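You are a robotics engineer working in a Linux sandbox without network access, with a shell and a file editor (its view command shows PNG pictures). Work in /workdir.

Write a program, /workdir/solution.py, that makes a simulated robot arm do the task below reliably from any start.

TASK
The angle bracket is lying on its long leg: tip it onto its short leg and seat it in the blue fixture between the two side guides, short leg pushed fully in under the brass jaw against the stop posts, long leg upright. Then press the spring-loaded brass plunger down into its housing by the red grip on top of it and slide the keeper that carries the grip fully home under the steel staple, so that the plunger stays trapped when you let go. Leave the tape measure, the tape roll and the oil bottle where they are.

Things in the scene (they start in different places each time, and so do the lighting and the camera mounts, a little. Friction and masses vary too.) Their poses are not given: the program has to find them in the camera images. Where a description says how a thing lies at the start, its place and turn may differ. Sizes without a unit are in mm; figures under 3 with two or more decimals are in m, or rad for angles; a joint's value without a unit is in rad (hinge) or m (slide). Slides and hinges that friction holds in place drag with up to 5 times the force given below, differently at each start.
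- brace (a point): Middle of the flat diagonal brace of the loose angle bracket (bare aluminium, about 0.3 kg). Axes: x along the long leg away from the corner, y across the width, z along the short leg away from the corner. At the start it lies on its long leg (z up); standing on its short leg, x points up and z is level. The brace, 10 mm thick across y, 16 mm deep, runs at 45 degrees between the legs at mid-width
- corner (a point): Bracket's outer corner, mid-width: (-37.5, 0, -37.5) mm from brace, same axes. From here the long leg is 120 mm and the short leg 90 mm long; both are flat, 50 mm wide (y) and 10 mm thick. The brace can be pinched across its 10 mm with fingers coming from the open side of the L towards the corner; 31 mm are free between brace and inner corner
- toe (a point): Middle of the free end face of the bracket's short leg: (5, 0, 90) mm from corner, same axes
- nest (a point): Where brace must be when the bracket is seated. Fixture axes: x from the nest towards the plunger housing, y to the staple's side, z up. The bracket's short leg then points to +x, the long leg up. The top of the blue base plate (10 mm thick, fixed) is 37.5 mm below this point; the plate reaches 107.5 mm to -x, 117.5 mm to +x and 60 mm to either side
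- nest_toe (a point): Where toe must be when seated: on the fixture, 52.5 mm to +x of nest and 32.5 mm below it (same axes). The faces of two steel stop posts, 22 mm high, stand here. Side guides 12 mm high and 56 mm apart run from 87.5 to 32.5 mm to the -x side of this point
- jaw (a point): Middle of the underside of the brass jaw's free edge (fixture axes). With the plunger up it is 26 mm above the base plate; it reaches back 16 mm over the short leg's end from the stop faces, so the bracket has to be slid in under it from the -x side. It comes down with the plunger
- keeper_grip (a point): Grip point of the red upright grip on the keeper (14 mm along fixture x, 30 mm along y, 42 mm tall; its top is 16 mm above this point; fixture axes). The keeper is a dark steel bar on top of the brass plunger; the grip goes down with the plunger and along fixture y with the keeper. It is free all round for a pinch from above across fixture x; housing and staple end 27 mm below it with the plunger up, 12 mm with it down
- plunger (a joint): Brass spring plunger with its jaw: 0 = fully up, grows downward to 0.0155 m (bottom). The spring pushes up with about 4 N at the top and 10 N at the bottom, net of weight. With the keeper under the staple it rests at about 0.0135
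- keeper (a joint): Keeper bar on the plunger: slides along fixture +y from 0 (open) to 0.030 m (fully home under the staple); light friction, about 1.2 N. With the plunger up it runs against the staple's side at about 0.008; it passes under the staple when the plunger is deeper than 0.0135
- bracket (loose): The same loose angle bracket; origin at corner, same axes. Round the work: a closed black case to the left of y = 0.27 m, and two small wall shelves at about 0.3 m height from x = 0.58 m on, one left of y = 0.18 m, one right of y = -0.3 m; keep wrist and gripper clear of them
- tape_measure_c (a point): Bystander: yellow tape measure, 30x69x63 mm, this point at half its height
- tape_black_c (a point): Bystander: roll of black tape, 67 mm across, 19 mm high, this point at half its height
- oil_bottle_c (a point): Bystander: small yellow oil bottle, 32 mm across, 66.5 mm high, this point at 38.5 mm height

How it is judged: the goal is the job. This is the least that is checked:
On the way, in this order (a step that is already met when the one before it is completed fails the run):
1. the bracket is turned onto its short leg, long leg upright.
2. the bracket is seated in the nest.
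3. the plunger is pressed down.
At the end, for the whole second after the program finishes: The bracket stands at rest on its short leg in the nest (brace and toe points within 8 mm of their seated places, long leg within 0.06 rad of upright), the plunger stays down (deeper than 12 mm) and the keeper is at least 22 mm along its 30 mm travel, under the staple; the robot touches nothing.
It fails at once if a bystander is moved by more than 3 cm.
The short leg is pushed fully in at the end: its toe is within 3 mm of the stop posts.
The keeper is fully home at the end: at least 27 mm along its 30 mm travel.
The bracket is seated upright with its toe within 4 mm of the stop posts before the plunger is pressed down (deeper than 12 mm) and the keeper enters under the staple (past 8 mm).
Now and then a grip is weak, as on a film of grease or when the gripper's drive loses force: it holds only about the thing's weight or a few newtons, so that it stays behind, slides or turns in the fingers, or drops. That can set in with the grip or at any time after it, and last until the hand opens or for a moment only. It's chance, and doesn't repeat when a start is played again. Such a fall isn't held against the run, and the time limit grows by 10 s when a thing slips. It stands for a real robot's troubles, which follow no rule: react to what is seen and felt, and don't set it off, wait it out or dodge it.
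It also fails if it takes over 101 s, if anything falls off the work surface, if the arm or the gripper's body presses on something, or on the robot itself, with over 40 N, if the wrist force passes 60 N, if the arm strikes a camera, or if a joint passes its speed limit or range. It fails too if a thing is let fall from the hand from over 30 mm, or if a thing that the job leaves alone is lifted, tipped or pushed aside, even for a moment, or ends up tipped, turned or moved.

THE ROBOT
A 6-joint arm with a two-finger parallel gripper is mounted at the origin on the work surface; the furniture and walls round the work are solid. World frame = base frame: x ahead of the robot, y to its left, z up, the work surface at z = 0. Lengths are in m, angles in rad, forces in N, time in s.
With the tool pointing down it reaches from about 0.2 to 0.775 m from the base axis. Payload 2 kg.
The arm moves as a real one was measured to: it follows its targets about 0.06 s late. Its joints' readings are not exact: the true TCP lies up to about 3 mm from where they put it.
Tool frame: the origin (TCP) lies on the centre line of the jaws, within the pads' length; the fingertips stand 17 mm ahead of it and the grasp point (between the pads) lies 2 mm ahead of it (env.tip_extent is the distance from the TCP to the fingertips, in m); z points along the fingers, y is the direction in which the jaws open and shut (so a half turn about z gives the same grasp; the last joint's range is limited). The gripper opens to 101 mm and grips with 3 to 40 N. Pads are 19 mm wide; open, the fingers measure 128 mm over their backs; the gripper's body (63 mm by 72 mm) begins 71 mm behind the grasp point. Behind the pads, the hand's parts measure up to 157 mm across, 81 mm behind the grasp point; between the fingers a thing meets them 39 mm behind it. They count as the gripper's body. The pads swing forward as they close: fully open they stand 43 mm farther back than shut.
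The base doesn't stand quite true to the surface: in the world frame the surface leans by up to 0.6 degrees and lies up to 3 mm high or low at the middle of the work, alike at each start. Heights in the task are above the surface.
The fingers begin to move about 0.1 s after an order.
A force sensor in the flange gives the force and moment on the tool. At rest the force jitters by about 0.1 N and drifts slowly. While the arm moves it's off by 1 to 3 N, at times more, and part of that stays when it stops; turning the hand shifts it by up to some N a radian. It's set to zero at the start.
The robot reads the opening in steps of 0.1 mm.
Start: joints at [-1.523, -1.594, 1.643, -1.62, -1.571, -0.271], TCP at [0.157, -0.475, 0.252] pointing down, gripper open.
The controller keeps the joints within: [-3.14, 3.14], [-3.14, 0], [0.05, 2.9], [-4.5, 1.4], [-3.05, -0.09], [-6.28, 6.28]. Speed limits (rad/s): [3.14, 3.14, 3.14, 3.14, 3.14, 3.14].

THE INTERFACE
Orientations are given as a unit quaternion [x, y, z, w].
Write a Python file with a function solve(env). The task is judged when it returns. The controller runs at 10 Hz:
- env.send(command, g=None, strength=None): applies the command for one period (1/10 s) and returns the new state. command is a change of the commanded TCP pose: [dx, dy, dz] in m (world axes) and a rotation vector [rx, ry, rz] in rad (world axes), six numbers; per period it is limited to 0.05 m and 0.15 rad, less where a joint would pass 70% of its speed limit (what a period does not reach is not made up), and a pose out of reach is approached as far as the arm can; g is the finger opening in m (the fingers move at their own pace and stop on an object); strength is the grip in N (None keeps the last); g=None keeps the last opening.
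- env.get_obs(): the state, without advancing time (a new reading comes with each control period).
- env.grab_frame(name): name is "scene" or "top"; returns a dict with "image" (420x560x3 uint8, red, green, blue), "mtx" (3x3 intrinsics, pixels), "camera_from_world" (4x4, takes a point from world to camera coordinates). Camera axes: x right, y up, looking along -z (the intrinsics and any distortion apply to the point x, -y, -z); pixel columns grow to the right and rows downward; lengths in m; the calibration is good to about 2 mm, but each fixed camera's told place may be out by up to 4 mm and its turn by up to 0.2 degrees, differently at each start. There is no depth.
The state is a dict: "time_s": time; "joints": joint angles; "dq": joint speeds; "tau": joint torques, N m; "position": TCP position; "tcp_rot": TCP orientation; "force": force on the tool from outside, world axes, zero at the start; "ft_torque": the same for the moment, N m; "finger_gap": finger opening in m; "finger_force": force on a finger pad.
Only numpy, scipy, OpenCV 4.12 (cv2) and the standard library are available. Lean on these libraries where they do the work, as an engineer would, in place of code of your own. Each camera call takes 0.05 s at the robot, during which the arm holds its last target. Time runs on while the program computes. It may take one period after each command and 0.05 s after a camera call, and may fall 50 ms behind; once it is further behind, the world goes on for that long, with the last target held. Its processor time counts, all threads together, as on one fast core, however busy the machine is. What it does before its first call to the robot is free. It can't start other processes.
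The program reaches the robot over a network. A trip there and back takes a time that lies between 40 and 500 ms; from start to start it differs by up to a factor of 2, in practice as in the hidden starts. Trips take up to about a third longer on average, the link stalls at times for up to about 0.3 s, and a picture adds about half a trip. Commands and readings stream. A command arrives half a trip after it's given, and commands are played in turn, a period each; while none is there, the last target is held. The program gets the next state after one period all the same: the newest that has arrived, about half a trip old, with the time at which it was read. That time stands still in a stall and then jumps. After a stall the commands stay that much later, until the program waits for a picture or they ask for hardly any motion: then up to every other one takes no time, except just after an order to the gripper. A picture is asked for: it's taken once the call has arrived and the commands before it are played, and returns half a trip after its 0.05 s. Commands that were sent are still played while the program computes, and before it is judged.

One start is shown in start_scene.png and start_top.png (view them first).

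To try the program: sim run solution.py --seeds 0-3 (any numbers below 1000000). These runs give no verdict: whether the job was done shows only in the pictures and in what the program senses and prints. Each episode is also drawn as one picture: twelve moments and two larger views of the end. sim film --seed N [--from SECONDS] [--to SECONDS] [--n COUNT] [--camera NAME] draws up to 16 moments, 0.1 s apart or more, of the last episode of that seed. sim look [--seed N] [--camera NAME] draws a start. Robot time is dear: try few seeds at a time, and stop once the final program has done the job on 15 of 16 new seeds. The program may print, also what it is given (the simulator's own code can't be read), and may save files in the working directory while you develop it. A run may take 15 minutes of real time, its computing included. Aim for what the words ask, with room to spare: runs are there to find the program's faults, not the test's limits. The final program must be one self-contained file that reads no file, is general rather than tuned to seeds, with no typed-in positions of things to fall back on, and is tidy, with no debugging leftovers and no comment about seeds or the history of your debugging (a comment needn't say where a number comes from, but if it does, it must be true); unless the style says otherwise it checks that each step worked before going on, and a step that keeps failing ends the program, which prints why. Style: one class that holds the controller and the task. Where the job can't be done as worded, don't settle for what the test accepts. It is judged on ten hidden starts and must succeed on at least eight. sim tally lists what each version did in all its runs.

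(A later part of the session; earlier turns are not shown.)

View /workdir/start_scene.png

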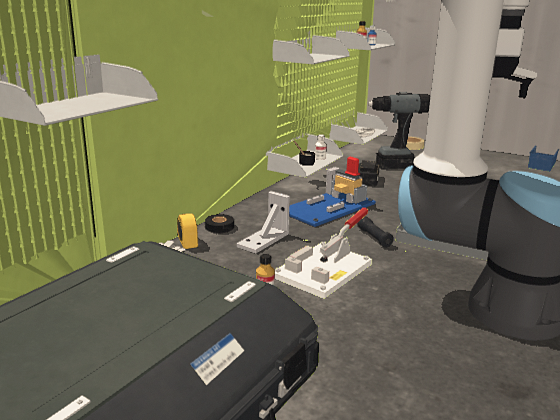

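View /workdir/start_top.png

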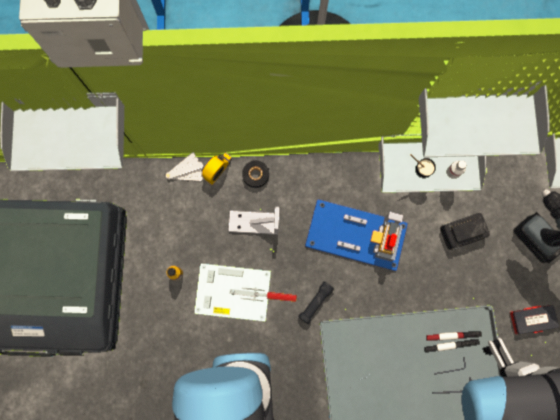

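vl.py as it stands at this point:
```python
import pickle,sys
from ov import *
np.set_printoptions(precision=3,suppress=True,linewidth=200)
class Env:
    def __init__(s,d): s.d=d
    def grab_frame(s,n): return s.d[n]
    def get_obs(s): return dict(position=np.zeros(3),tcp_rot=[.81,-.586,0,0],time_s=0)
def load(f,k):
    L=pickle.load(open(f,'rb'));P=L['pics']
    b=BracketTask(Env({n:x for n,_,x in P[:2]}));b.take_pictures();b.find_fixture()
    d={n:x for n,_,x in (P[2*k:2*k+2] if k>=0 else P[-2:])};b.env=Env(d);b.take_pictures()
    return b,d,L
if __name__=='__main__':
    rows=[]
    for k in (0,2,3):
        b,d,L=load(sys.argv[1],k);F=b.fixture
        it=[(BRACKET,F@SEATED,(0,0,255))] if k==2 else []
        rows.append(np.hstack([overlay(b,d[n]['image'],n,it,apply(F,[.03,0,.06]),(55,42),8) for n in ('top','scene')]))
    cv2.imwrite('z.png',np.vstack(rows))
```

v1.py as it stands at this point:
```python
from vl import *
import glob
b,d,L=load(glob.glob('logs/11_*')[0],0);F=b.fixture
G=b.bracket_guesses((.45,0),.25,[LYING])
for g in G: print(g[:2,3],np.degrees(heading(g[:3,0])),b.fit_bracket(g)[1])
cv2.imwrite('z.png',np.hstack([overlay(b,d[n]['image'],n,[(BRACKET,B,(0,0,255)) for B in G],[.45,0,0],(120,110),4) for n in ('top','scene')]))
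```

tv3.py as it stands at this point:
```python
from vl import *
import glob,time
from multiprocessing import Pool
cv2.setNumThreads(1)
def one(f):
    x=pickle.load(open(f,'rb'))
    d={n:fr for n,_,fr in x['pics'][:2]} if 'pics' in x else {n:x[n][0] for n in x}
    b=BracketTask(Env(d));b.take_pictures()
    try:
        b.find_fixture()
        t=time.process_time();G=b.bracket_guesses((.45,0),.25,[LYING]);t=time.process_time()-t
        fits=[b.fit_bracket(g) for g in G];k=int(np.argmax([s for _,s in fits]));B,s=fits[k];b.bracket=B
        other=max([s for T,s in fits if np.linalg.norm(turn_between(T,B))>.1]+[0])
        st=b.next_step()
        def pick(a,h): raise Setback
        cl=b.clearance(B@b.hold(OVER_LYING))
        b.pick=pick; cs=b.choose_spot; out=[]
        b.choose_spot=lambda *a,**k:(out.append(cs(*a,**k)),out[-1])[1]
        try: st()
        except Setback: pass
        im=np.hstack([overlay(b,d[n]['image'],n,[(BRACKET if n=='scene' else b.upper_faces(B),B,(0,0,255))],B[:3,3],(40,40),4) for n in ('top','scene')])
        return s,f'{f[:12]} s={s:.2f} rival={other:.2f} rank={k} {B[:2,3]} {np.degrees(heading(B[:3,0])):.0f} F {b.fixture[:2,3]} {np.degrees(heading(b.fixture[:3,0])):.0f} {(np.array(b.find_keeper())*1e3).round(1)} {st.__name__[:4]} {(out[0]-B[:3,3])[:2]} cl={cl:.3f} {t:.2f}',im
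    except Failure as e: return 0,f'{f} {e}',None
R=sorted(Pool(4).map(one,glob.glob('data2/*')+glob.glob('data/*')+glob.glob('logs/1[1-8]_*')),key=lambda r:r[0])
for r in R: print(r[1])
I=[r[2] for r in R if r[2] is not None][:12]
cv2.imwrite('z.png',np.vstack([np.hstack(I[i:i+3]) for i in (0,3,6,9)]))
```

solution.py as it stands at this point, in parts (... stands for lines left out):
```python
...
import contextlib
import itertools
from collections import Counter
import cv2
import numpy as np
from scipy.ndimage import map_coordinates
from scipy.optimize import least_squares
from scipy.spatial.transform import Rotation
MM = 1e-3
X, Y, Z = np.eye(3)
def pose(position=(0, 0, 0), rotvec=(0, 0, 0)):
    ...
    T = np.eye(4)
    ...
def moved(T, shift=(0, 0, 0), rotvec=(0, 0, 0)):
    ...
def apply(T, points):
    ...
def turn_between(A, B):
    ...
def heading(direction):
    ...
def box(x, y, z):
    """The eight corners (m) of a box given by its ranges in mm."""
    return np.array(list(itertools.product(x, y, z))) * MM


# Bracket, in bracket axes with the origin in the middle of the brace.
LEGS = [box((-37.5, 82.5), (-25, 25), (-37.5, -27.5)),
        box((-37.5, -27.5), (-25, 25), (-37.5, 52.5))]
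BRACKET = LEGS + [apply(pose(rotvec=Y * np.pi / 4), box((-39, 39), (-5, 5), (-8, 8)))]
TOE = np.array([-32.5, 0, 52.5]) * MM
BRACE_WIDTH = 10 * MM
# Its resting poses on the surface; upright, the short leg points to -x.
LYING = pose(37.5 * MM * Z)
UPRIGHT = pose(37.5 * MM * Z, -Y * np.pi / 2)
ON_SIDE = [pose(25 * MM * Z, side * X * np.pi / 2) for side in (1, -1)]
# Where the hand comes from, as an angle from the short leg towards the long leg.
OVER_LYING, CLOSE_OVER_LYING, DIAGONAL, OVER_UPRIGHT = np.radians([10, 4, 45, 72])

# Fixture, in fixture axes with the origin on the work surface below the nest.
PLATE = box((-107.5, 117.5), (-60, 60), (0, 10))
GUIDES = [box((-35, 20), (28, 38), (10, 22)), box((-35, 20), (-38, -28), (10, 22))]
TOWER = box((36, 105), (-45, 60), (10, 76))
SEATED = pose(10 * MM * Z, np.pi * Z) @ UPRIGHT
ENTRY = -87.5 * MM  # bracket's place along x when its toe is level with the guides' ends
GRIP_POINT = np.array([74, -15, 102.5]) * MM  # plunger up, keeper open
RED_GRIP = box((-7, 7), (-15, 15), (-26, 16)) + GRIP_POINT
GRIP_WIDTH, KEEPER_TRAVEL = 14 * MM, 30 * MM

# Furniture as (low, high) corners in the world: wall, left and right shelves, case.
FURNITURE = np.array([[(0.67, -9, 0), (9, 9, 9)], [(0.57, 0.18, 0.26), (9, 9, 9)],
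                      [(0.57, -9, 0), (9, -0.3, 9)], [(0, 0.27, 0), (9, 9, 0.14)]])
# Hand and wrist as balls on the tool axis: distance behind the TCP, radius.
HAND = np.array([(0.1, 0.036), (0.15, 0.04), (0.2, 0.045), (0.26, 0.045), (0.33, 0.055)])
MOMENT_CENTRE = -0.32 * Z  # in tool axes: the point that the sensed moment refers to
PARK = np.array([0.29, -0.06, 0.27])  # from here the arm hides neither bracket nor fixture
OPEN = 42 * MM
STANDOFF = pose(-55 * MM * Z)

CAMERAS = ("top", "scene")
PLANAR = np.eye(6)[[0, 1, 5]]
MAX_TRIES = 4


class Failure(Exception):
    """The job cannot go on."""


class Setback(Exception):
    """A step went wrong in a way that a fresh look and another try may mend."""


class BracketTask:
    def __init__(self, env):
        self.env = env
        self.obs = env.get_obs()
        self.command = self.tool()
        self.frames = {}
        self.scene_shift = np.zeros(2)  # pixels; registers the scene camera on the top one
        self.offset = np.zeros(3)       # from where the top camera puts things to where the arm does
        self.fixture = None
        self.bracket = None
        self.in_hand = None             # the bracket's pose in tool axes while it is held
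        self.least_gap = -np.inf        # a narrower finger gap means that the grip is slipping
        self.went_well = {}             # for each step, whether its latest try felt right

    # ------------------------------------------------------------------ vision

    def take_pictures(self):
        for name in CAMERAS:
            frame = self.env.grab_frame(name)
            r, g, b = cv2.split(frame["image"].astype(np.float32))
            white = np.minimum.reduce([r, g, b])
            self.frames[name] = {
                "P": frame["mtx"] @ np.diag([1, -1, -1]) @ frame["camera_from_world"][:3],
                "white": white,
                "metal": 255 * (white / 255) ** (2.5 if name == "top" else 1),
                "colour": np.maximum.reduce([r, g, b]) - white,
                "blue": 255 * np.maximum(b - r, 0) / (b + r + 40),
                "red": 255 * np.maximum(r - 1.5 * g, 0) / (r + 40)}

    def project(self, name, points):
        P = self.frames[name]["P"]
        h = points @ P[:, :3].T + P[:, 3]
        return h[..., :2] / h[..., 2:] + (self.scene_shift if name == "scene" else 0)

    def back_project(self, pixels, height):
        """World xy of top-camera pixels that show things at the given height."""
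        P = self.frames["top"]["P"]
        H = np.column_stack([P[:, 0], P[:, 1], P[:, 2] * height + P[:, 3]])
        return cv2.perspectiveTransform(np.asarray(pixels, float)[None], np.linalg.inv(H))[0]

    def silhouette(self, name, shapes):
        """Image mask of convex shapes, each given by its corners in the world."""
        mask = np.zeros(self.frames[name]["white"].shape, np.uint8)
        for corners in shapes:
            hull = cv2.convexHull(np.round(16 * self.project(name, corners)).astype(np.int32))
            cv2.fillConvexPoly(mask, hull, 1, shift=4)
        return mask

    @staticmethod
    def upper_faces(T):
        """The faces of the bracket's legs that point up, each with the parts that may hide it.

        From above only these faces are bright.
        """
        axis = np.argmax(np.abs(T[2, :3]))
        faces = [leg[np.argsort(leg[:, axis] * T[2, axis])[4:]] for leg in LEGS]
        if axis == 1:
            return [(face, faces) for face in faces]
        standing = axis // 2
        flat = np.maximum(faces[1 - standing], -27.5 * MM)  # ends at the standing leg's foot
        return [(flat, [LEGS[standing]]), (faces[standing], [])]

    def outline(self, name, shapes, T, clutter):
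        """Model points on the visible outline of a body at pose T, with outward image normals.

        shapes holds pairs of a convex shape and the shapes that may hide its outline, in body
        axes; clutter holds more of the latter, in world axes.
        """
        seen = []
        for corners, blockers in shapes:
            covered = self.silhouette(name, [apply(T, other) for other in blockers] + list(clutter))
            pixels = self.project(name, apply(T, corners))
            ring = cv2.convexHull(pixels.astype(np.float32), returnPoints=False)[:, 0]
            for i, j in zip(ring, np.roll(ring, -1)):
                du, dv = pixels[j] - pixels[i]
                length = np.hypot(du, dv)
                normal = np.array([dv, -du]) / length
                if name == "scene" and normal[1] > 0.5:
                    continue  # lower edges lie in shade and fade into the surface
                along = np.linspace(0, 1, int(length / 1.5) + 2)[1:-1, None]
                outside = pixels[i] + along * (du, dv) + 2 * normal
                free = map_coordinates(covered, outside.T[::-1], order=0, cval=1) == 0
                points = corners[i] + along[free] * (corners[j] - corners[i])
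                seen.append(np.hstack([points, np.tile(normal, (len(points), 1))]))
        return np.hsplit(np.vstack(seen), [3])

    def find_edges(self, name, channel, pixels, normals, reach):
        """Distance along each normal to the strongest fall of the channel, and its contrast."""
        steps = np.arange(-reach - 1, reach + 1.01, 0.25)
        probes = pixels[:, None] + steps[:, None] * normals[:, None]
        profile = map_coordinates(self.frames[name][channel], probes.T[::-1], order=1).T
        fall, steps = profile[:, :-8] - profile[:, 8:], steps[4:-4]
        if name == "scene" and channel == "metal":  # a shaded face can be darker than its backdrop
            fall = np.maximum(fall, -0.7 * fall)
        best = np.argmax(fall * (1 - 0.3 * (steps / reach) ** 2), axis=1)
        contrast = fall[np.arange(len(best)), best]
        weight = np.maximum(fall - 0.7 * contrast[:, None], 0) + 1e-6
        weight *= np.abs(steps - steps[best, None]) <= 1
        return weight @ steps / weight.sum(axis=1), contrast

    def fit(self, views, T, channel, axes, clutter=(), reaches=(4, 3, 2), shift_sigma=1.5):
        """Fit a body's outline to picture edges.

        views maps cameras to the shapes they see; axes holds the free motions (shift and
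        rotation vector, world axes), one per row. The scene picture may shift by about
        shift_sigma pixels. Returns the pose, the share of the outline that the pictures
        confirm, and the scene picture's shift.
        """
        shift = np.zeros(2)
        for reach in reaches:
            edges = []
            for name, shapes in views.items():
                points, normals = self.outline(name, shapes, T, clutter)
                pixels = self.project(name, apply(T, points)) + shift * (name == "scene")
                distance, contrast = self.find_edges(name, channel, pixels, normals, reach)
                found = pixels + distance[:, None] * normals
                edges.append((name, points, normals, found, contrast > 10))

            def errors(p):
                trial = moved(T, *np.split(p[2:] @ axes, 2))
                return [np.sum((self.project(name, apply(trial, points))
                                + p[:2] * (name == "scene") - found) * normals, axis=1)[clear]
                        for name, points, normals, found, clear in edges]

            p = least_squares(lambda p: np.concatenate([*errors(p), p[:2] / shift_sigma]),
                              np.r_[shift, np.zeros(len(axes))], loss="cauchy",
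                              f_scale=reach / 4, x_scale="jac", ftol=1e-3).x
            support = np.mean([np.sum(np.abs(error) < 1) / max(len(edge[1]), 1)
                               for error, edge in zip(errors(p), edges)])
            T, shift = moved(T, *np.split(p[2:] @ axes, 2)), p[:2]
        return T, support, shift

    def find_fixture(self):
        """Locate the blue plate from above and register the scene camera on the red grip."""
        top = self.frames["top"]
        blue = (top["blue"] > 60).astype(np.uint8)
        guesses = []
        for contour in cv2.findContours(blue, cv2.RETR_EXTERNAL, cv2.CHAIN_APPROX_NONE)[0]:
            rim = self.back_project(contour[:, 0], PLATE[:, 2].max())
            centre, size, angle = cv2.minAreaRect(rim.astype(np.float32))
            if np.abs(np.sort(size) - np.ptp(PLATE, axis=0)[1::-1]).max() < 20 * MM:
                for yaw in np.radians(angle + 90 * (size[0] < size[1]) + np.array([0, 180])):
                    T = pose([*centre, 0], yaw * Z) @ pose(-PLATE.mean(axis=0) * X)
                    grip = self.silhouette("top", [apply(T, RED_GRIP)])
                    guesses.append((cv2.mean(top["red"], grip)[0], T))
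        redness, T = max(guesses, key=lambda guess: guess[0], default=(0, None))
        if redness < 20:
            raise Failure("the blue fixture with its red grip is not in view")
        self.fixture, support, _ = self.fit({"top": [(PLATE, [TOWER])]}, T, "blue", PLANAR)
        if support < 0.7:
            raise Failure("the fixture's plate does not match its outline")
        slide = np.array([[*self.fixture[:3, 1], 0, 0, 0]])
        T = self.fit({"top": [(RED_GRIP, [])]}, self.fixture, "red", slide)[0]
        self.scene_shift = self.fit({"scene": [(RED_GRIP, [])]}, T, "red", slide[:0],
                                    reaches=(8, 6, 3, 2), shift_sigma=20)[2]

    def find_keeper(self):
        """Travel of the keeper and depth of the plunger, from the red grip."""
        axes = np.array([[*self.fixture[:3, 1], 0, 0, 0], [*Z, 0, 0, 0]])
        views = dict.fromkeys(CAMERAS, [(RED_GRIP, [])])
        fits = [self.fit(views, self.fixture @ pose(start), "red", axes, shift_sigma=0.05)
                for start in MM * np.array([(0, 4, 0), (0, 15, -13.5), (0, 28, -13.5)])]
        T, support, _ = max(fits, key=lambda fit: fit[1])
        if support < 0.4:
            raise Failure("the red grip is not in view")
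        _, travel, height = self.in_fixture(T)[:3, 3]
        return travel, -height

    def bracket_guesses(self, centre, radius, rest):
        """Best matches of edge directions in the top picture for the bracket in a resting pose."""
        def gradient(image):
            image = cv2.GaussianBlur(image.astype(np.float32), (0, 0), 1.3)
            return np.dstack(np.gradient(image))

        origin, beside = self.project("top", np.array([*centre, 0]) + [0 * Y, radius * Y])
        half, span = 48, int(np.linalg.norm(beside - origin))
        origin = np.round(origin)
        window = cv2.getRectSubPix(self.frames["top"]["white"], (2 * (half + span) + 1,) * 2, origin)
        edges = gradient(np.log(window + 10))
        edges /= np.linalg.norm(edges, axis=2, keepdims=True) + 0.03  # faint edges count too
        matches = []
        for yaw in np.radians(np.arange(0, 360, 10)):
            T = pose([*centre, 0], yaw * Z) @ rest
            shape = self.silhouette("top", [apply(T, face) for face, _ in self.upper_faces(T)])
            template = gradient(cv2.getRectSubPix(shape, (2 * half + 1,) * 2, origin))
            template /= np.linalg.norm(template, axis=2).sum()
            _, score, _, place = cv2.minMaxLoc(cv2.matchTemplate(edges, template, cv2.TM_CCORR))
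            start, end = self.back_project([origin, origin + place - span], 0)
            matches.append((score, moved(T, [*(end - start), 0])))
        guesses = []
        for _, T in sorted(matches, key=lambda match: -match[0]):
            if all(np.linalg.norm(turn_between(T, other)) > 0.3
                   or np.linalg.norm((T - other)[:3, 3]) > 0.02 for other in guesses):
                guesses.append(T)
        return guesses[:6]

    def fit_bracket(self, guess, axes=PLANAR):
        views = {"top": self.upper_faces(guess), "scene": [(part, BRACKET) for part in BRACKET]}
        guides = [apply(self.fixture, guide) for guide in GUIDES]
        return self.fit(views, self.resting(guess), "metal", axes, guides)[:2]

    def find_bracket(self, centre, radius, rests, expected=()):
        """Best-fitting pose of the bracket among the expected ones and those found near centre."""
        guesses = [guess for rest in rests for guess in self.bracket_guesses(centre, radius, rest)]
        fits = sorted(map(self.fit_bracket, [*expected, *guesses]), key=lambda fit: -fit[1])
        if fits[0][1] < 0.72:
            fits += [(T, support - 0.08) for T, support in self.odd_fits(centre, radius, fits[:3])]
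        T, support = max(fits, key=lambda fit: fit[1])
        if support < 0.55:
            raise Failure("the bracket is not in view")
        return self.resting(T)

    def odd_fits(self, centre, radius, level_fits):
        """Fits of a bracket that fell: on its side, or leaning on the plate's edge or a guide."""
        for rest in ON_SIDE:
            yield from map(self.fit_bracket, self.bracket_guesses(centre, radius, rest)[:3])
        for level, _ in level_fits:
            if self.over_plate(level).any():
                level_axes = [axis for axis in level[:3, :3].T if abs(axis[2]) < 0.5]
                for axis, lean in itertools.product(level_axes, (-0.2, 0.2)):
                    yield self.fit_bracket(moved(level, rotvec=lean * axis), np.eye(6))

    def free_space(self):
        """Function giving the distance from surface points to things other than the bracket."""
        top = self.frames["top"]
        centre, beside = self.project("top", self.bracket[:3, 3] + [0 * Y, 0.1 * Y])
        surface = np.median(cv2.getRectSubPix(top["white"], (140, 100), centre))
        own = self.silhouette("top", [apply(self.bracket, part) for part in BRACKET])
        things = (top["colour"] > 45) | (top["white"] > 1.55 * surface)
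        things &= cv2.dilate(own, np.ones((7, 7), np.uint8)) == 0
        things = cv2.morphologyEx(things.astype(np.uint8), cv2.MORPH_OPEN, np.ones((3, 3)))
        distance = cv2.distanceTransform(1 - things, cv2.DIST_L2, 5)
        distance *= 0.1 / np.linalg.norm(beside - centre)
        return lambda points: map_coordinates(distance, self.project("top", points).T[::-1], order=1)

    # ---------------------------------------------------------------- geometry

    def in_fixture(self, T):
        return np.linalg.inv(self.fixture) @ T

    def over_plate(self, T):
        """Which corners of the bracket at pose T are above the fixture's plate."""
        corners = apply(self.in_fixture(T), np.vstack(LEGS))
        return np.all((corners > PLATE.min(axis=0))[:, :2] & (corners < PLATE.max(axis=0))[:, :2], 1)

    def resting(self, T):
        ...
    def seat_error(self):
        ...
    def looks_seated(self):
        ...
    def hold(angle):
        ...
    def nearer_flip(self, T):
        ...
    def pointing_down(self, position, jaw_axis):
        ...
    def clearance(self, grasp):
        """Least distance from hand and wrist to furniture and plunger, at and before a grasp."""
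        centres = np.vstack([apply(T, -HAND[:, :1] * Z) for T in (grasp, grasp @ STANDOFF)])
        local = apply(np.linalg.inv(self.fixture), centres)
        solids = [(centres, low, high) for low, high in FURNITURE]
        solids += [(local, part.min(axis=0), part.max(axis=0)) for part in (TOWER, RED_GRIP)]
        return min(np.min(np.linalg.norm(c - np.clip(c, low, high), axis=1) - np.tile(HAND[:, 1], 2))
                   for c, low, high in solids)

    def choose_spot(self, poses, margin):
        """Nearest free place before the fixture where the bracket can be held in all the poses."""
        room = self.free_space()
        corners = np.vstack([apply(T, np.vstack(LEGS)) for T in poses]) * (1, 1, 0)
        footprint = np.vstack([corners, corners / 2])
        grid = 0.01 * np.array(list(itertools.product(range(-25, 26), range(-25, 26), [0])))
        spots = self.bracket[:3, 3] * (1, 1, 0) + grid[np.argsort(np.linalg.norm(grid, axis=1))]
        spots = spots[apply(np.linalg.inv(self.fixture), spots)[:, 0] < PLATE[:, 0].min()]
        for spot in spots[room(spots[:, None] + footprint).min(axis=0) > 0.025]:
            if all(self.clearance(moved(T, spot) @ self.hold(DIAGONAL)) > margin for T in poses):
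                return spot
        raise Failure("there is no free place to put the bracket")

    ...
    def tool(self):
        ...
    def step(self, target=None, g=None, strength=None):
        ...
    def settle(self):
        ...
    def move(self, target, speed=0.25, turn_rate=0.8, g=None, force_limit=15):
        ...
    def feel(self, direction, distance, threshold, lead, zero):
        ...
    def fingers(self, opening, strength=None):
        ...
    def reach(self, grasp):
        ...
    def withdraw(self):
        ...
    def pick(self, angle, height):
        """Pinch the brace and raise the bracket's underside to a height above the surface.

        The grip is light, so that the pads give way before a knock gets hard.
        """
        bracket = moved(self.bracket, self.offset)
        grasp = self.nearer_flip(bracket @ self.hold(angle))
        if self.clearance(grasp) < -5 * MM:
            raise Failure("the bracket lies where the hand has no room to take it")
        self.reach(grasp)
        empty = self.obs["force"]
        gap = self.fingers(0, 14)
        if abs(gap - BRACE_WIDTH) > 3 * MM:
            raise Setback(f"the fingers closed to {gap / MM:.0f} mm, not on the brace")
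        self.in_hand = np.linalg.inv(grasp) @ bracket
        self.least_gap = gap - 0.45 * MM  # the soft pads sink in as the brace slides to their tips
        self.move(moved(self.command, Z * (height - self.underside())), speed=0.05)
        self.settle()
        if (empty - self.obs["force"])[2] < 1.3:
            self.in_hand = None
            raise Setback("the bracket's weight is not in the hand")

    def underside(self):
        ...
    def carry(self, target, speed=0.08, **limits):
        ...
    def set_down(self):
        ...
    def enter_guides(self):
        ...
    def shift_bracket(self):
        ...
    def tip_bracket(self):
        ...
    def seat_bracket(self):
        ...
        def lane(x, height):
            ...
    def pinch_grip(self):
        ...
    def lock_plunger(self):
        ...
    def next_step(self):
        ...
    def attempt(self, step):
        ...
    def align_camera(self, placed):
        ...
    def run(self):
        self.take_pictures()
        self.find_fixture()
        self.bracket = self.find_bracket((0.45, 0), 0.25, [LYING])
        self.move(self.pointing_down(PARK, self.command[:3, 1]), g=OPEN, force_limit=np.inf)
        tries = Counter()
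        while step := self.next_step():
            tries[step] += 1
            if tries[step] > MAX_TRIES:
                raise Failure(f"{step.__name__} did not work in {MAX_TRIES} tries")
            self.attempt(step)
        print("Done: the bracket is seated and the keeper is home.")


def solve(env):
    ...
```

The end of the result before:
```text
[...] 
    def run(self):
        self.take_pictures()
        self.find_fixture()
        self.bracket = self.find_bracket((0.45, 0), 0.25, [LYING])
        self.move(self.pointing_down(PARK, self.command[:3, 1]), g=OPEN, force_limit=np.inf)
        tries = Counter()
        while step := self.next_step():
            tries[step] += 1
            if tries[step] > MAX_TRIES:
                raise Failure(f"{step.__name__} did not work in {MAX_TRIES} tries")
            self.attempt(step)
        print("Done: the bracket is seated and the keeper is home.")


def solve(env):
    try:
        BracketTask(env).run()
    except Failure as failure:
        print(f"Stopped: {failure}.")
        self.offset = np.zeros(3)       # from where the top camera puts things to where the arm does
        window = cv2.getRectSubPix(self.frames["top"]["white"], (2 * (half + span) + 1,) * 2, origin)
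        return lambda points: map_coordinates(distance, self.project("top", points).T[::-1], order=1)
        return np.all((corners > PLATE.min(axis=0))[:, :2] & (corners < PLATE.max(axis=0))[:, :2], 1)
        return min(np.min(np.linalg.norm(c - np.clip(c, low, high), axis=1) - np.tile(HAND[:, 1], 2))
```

```bash
cd /workdir; python3 - <<'E'
s=open('solution.py').read()
def rep(a,b):
    global s
    assert s.count(a)==1,(a,s.count(a))
    s=s.replace(a,b)
a=s.index("    def free_space");b=s.index("    # ---------------------------------------------------------------- geometry")
s=s[:a]+'''    def free_space(self):
        """Top-picture map of the distance (m) to bright or coloured things, bracket excepted."""
        top = self.frames["top"]
        centre, beside = self.project("top", self.bracket[:3, 3] + [0 * Y, 0.1 * Y])
        surface = np.median(cv2.getRectSubPix(top["white"], (140, 100), centre))
        own = self.silhouette("top", [apply(self.bracket, part) for part in BRACKET])
        things = (top["colour"] > 35) | (top["white"] > 1.55 * surface)
        things &= cv2.dilate(own, np.ones((7, 7), np.uint8)) == 0
        _, labels, stats, _ = cv2.connectedComponentsWithStats(things.astype(np.uint8))
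        things &= stats[labels, cv2.CC_STAT_AREA] > 15  # not specks of light
        distance = cv2.distanceTransform((~things).astype(np.uint8), cv2.DIST_L2, 5)
        return distance * 0.1 / np.linalg.norm(beside - centre)

'''+s[b:]
rep('''        room = self.free_space()
''','')
rep('''        for spot in spots[room(spots[:, None] + footprint).min(axis=0) > 0.025]:
''','''        pixels = self.project("top", spots[:, None] + footprint)
        room = map_coordinates(self.free_space(), pixels.T[::-1], order=1).min(axis=0)
        for spot in spots[room > 0.028]:
''')
rep("# from where the top camera puts things to where the arm does","# from the top camera's world to the arm's")
rep('''        window = cv2.getRectSubPix(self.frames["top"]["white"], (2 * (half + span) + 1,) * 2, origin)
''','''        size = 2 * (half + span) + 1
        window = cv2.getRectSubPix(self.frames["top"]["white"], (size, size), origin)
''')
rep('''        return np.all((corners > PLATE.min(axis=0))[:, :2] & (corners < PLATE.max(axis=0))[:, :2], 1)
''','''        inside = (corners > PLATE.min(axis=0)) & (corners < PLATE.max(axis=0))
        return inside[:, :2].all(axis=1)
''')
rep('''        return min(np.min(np.linalg.norm(c - np.clip(c, low, high), axis=1) - np.tile(HAND[:, 1], 2))
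''','''        radii = np.tile(HAND[:, 1], 2)
        return min(np.min(np.linalg.norm(c - np.clip(c, low, high), axis=1) - radii)
''')
rep("self.find_bracket((0.45, 0), 0.25, [LYING])","self.find_bracket(*WORK_AREA, [LYING])")
rep("OPEN = 42 * MM\n","WORK_AREA = (0.45, 0), 0.25  # centre and half side of the square searched for the bracket\nOPEN = 42 * MM\n")
rep('''        self.least_gap = gap - 0.45 * MM  # the soft pads sink in as the brace slides to their tips''','''        self.least_gap = gap - 0.45 * MM  # the gap narrows as the brace slides to the pads' tips''')
open('solution.py','w').write(s)
E
sed -i 's/,.25,\[LYING\]);t=/,.25,LYING);t=/' tv3.py; python3 tv3.py | awk '{print $2,$3,$0}' | grep -o "s=.*" | sed 's/.*\] \(tip_\|shif\)/\1/' | cut -d'c' -f1 | sort | uniq -c
cat > v1.py <<'E'
from vl import *
import glob
I=[]
for f in sorted(glob.glob('data2/*'))[::5]:
    d={n:v[0] for n,v in pickle.load(open(f,'rb')).items()};b=BracketTask(Env(d));b.take_pictures();b.find_fixture();b.bracket=b.find_bracket(*WORK_AREA,[LYING])
    im=d['top']['image'][:,:,::-1].copy();m=b.free_space();im[(m>.026)&(m<.029)]=(0,0,255);I.append(cv2.resize(im[120:330,140:400],None,fx=1.7,fy=1.7))
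cv2.imwrite('z.png',np.vstack([np.hstack(I[i:i+4]) for i in (0,4,8)]))
E
python3 v1.py
```

View /workdir/z.png

```text
      3 shif [-0.01  0.  ] 
      3 shif [-0.03  0.  ] 
      1 shif [-0.04  0.  ] 
      1 shif [-0.05  0.  ] 
      4 shif [-0.06  0.  ] 
      1 shif [-0.07 -0.02] 
      1 shif [-0.08  0.  ] 
      8 shif [0. 0.] 
      1 shif [0.01 0.  ] 
      1 tip_ [ 0.   -0.01] 
      1 tip_ [-0.01  0.  ] 
      3 tip_ [0.   0.01] 
     48 tip_ [0. 0.] 
      2 tip_ [0.01 0.  ] 
      1 tip_ [0.02 0.  ] 
      1 tip_ [0.03 0.  ]
```

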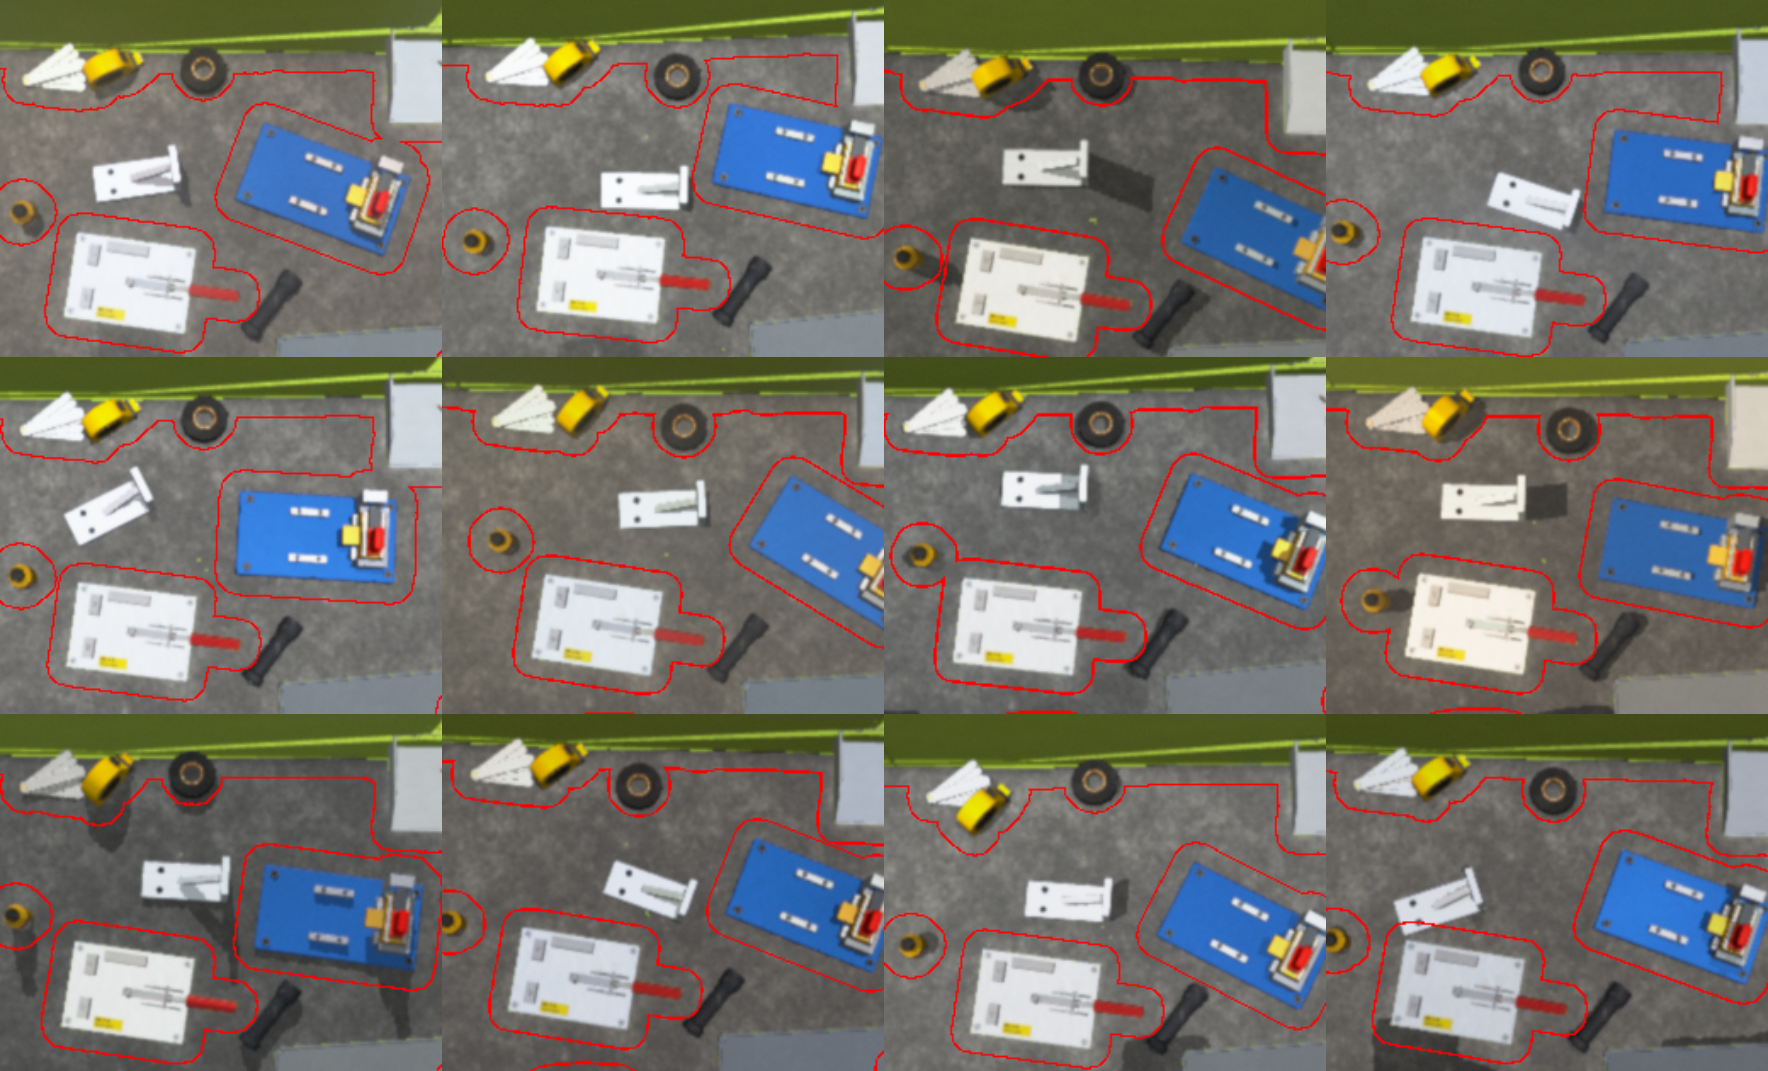

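```bash
cd /workdir; python3 - <<'E'
s=open('solution.py').read()
s=s.replace('''        surface = np.median(cv2.getRectSubPix(top["white"], (140, 100), centre))
''','''        grey, tint = (np.median(cv2.getRectSubPix(top[channel], (140, 100), centre))
                      for channel in ("white", "colour"))
''').replace('''(top["colour"] > 35) | (top["white"] > 1.55 * surface)''','''(top["colour"] > tint + 25) | (top["white"] > 1.55 * grey)''')
open('solution.py','w').write(s)
E
python3 tv3.py | grep -c "tip_\|shif"; sim run solution.py --seeds 200-207 --film
```

```text
80
seed 200: ran (55.92 s, 1.61 s of it while the program computed)
  peaks (forces smoothed over 0.04 s; joint_speed as a share of its limit): {'wrist_N': 30.3, 'joint_speed': 0.47}
  printed:
    Done: the bracket is seated and the keeper is home.
seed 201: ran (55.38 s, 1.72 s of it while the program computed)
  peaks (forces smoothed over 0.04 s; joint_speed as a share of its limit): {'wrist_N': 29.59, 'joint_speed': 0.55}
  printed:
    Done: the bracket is seated and the keeper is home.
seed 202: ran (67.38 s, 1.97 s of it while the program computed)
  peaks (forces smoothed over 0.04 s; joint_speed as a share of its limit): {'wrist_N': 29.97, 'joint_speed': 0.53}
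  printed:
    Done: the bracket is seated and the keeper is home.
seed 203: ran (54.68 s, 1.5 s of it while the program computed)
  peaks (forces smoothed over 0.04 s; joint_speed as a share of its limit): {'wrist_N': 30.09, 'joint_speed': 0.55}
  printed:
    Done: the bracket is seated and the keeper is home.
seed 204: ran (54.47 s, 1.58 s of it while the program computed)
  peaks (forces smoothed over 0.04 s; joint_speed as a share of its limit): {'wrist_N': 28.58, 'joint_speed': 0.53}
  printed:
    Done: the bracket is seated and the keeper is home.
seed 205: ran (56.08 s, 1.61 s of it while the program computed)
  peaks (forces smoothed over 0.04 s; joint_speed as a share of its limit): {'wrist_N': 23.91, 'joint_speed': 0.54}
  printed:
    Done: the bracket is seated and the keeper is home.
seed 206: ran (59.52 s, 1.55 s of it while the program computed)
  peaks (forces smoothed over 0.04 s; joint_speed as a share of its limit): {'wrist_N': 29.28, 'joint_speed': 0.57}
  printed:
    Done: the bracket is seated and the keeper is home.
seed 207: ran (74.52 s, 2.0 s of it while the program computed)
  peaks (forces smoothed over 0.04 s; joint_speed as a share of its limit): {'wrist_N': 29.5, 'joint_speed': 0.53}
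  printed:
    Done: the bracket is seated and the keeper is home.
seed 200 drawn, picture: /workdir/pics/film_103_200.png
seed 201 drawn, picture: /workdir/pics/film_103_201.png
seed 202 drawn, picture: /workdir/pics/film_103_202.png
seed 203 drawn, picture: /workdir/pics/film_103_203.png
seed 204 drawn, picture: /workdir/pics/film_103_204.png
seed 205 drawn, picture: /workdir/pics/film_103_205.png
seed 206 drawn, picture: /workdir/pics/film_103_206.png
seed 207 drawn, picture: /workdir/pics/film_103_207.png
8 run
```

```bash
cd /workdir; sim run solution.py --seeds 208-215 --film | grep -v "printed\|drawn"; python3 - <<'E'
import cv2,glob,numpy as np
T=[]
for s in range(200,216):
    im=cv2.imread(glob.glob(f'/workdir/pics/film_*_{s}.png')[0])
    t=cv2.resize(np.hstack([im[815:1005,150:470],im[820:1010,790:1030]]),None,fx=.88,fy=.88,interpolation=cv2.INTER_AREA)
    e=cv2.resize(np.hstack([im[860:980,320:480],im[830:950,880:1020]]),(t.shape[1],197),interpolation=cv2.INTER_CUBIC)
    t=np.vstack([t,e]);cv2.putText(t,str(s),(4,16),0,.6,(0,255,255),2);T.append(t)
cv2.imwrite('/workdir/z.png',np.vstack([np.hstack(T[i:i+4]) for i in range(0,16,4)]))
E
```

View /workdir/z.png

```text
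seed 208: ran (59.24 s, 1.43 s of it while the program computed)
  peaks (forces smoothed over 0.04 s; joint_speed as a share of its limit): {'wrist_N': 28.75, 'joint_speed': 0.44}
    Done: the bracket is seated and the keeper is home.
seed 209: ran (54.99 s, 1.57 s of it while the program computed)
  peaks (forces smoothed over 0.04 s; joint_speed as a share of its limit): {'wrist_N': 32.7, 'joint_speed': 0.58}
    Done: the bracket is seated and the keeper is home.
seed 210: ran (57.57 s, 1.6 s of it while the program computed)
  peaks (forces smoothed over 0.04 s; joint_speed as a share of its limit): {'wrist_N': 28.23, 'joint_speed': 0.52}
    Done: the bracket is seated and the keeper is home.
seed 211: ran (61.54 s, 1.58 s of it while the program computed)
  peaks (forces smoothed over 0.04 s; joint_speed as a share of its limit): {'wrist_N': 27.39, 'joint_speed': 0.55}
    Done: the bracket is seated and the keeper is home.
seed 212: ran (56.45 s, 2.12 s of it while the program computed)
  peaks (forces smoothed over 0.04 s; joint_speed as a share of its limit): {'wrist_N': 27.17, 'joint_speed': 0.51}
    Done: the bracket is seated and the keeper is home.
seed 213: ran (73.42 s, 3.16 s of it while the program computed)
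  peaks (forces smoothed over 0.04 s; joint_speed as a share of its limit): {'wrist_N': 25.98, 'joint_speed': 0.55}
    Done: the bracket is seated and the keeper is home.
seed 214: ran (70.81 s, 2.05 s of it while the program computed)
  peaks (forces smoothed over 0.04 s; joint_speed as a share of its limit): {'wrist_N': 30.36, 'joint_speed': 0.55}
    Done: the bracket is seated and the keeper is home.
seed 215: ran (58.61 s, 1.63 s of it while the program computed)
  peaks (forces smoothed over 0.04 s; joint_speed as a share of its limit): {'wrist_N': 29.13, 'joint_speed': 0.49}
    Done: the bracket is seated and the keeper is home.
8 run
```

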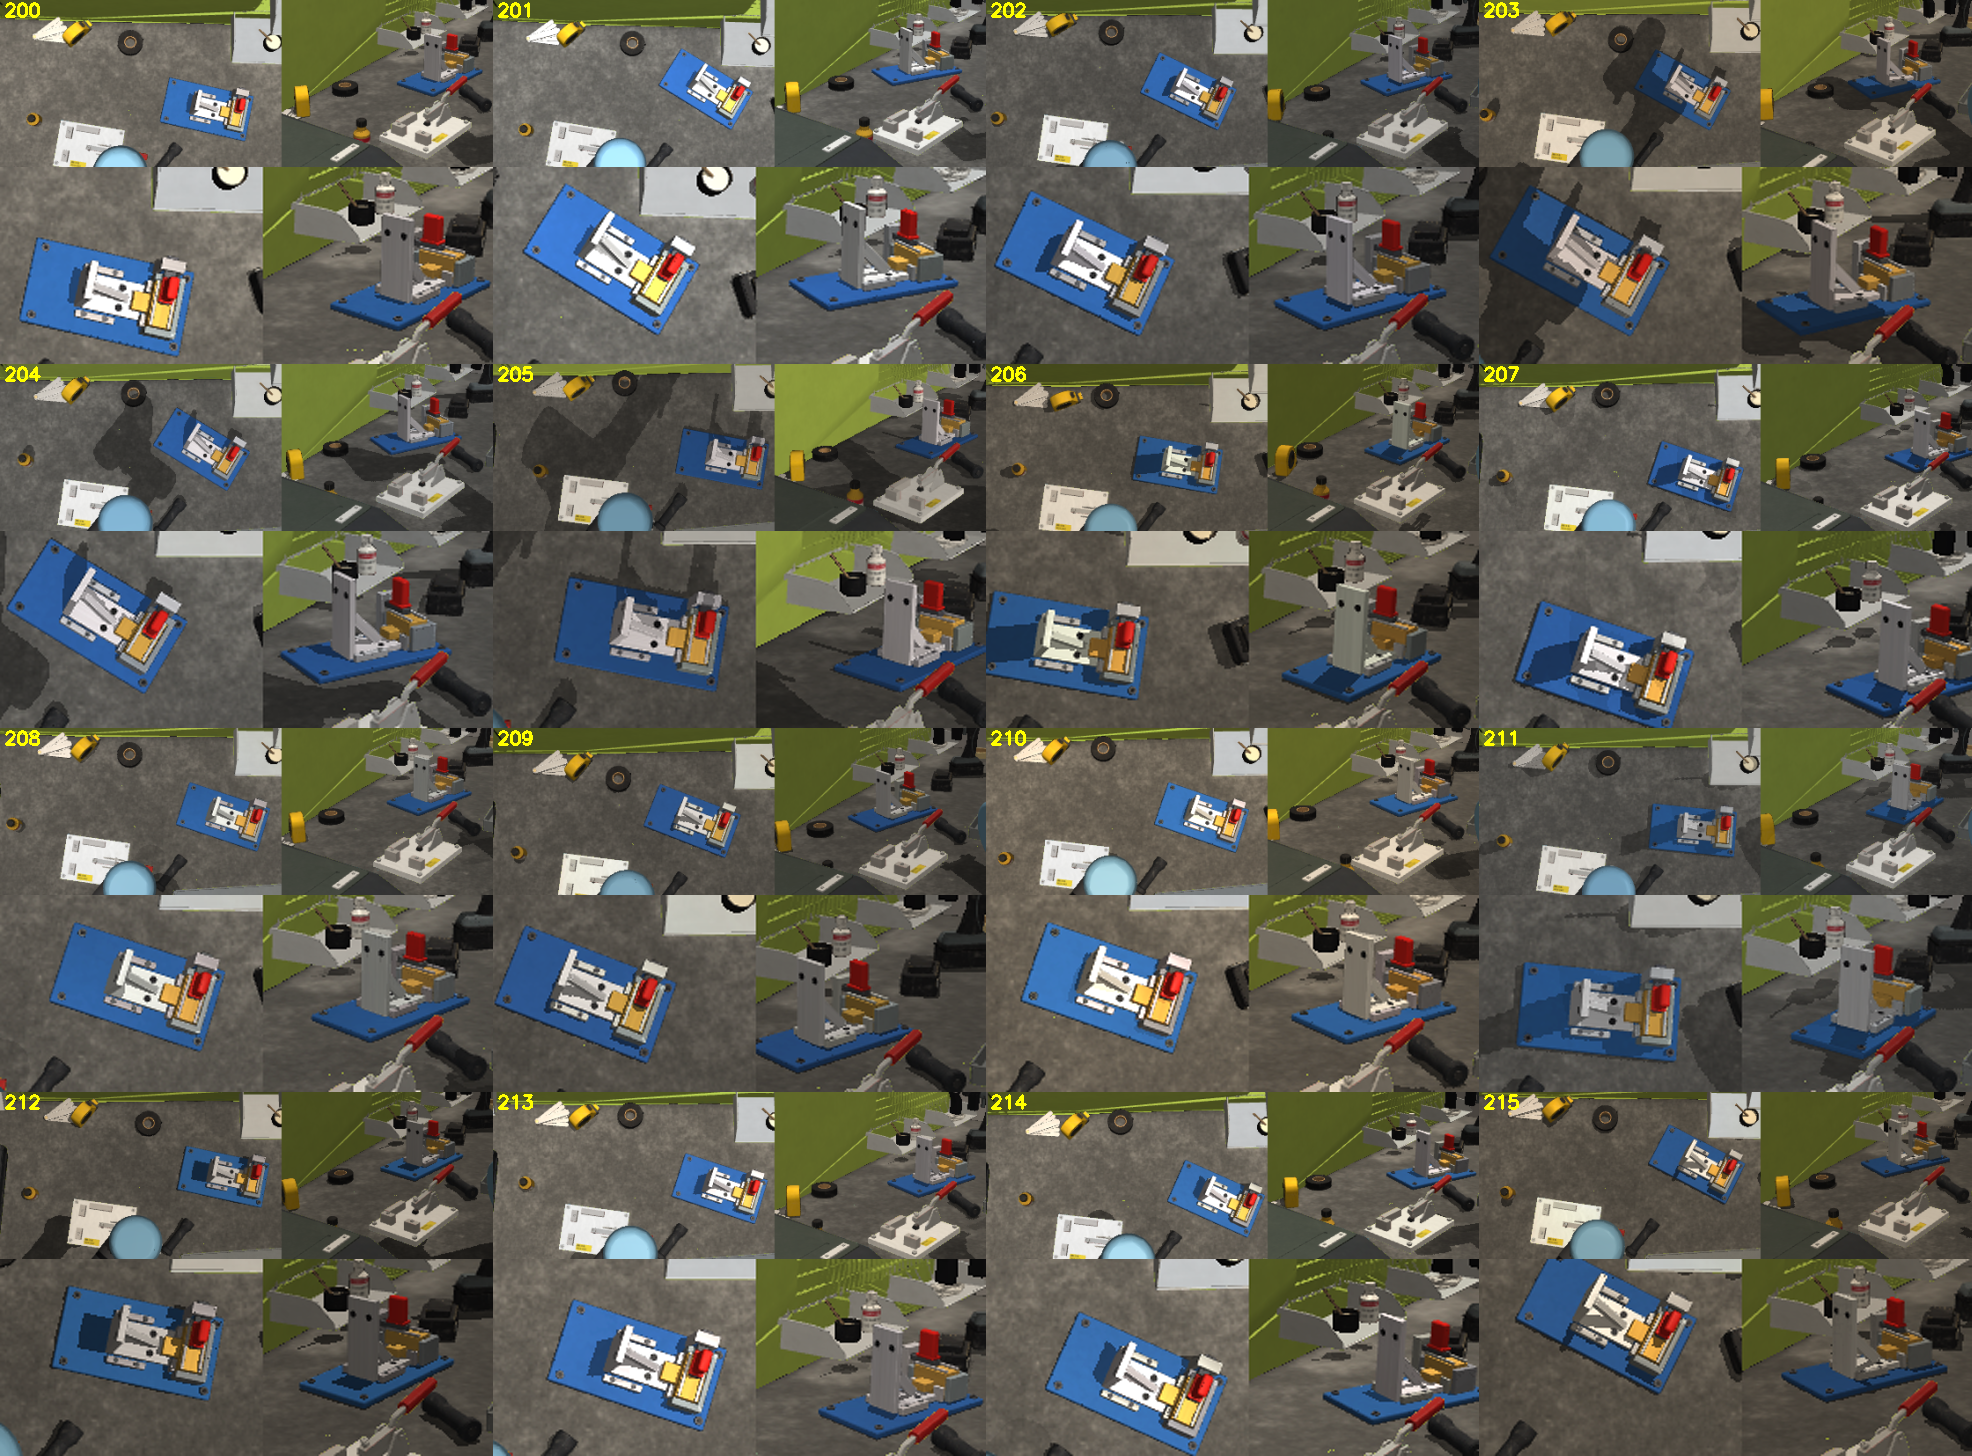

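```bash
cd /workdir; sim tally solution.py; python3 - <<'E'
import pickle,glob,numpy as np,cv2
w=[]
for f in sorted(glob.glob('logs/*')):
    P=[x for n,_,x in pickle.load(open(f,'rb'))['pics'] if n=='top']
    if len(P)<4: continue
    def blobs(x):
        h=cv2.cvtColor(x['image'],cv2.COLOR_RGB2HSV);m=cv2.inRange(h,(10,90,60),(29,255,255));m[:, 300:]=0;m[:125]=0;m[295:]=0;m[:,:110]=0
        n,_,s,c=cv2.connectedComponentsWithStats(m);return c[1:][s[1:,4]>40]
    a,b=blobs(P[0]),blobs(P[-1]);w.append((f[5:7],len(a),round(max(np.linalg.norm(b-p,axis=1).min() for p in a)*2.4,1)))
print(w)
E
grep -n -i "seed\|debug\|open(" solution.py; wc -l solution.py
```

```text
version 1, grab.py: 1 runs, on seeds 0; peak wrist force 0 N, highest fall 0 mm, largest shift of a thing to be left alone 0 mm
version 2, grab.py: 12 runs, on seeds 0-11; peak wrist force 0 N, highest fall 0 mm, largest shift of a thing to be left alone 0 mm
version 3, dev.py: 1 runs, on seeds 10; peak wrist force 60 N, highest fall 0 mm, largest shift of a thing to be left alone 0 mm
version 4, dev.py: 1 runs, on seeds 10; peak wrist force 35 N, highest fall 0 mm, largest shift of a thing to be left alone 0 mm
version 5, dev.py: 1 runs, on seeds 6; peak wrist force 2 N, highest fall 0 mm, largest shift of a thing to be left alone 0 mm
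version 6, dev.py: 1 runs, on seeds 6; peak wrist force 2 N, highest fall 0 mm, largest shift of a thing to be left alone 0 mm
version 7, dev.py: 1 runs, on seeds 6; peak wrist force 24 N, highest fall 0 mm, largest shift of a thing to be left alone 0 mm
version 8, dev.py: 6 runs, on seeds 0-5; peak wrist force 39 N, highest fall 0 mm, largest shift of a thing to be left alone 0 mm
version 9, dev.py: 8 runs, on seeds 20-27; peak wrist force 63 N, highest fall 0 mm, largest shift of a thing to be left alone 0 mm
version 10, grab.py: 60 runs, on seeds 100-159; peak wrist force 0 N, highest fall 0 mm, largest shift of a thing to be left alone 0 mm
version 11, dev.py: 3 runs, on seeds 20-21,27; peak wrist force 31 N, highest fall 6 mm, largest shift of a thing to be left alone 0 mm
version 12, solution.py as it stands: 16 runs, on seeds 200-215; peak wrist force 33 N, highest fall 1 mm, largest shift of a thing to be left alone 0 mm
[('10', 3, np.float64(0.6)), ('12', 3, np.float64(0.6)), ('13', 3, np.float64(0.5)), ('14', 3, np.float64(1.1)), ('15', 3, np.float64(0.4)), ('16', 3, np.float64(0.2)), ('17', 3, np.float64(4.8)), ('18', 4, np.float64(0.4)), ('19', 3, np.float64(0.9)), ('1_', 3, np.float64(0.4)), ('20', 3, np.float64(0.6)), ('21', 4, np.float64(0.5)), ('4_', 3, np.float64(0.5)), ('5_', 3, np.float64(0.4)), ('6_', 3, np.float64(0.2)), ('7_', 3, np.float64(0.7)), ('8_', 3, np.float64(0.2)), ('9_', 3, np.float64(0.6))]
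701 solution.py
```

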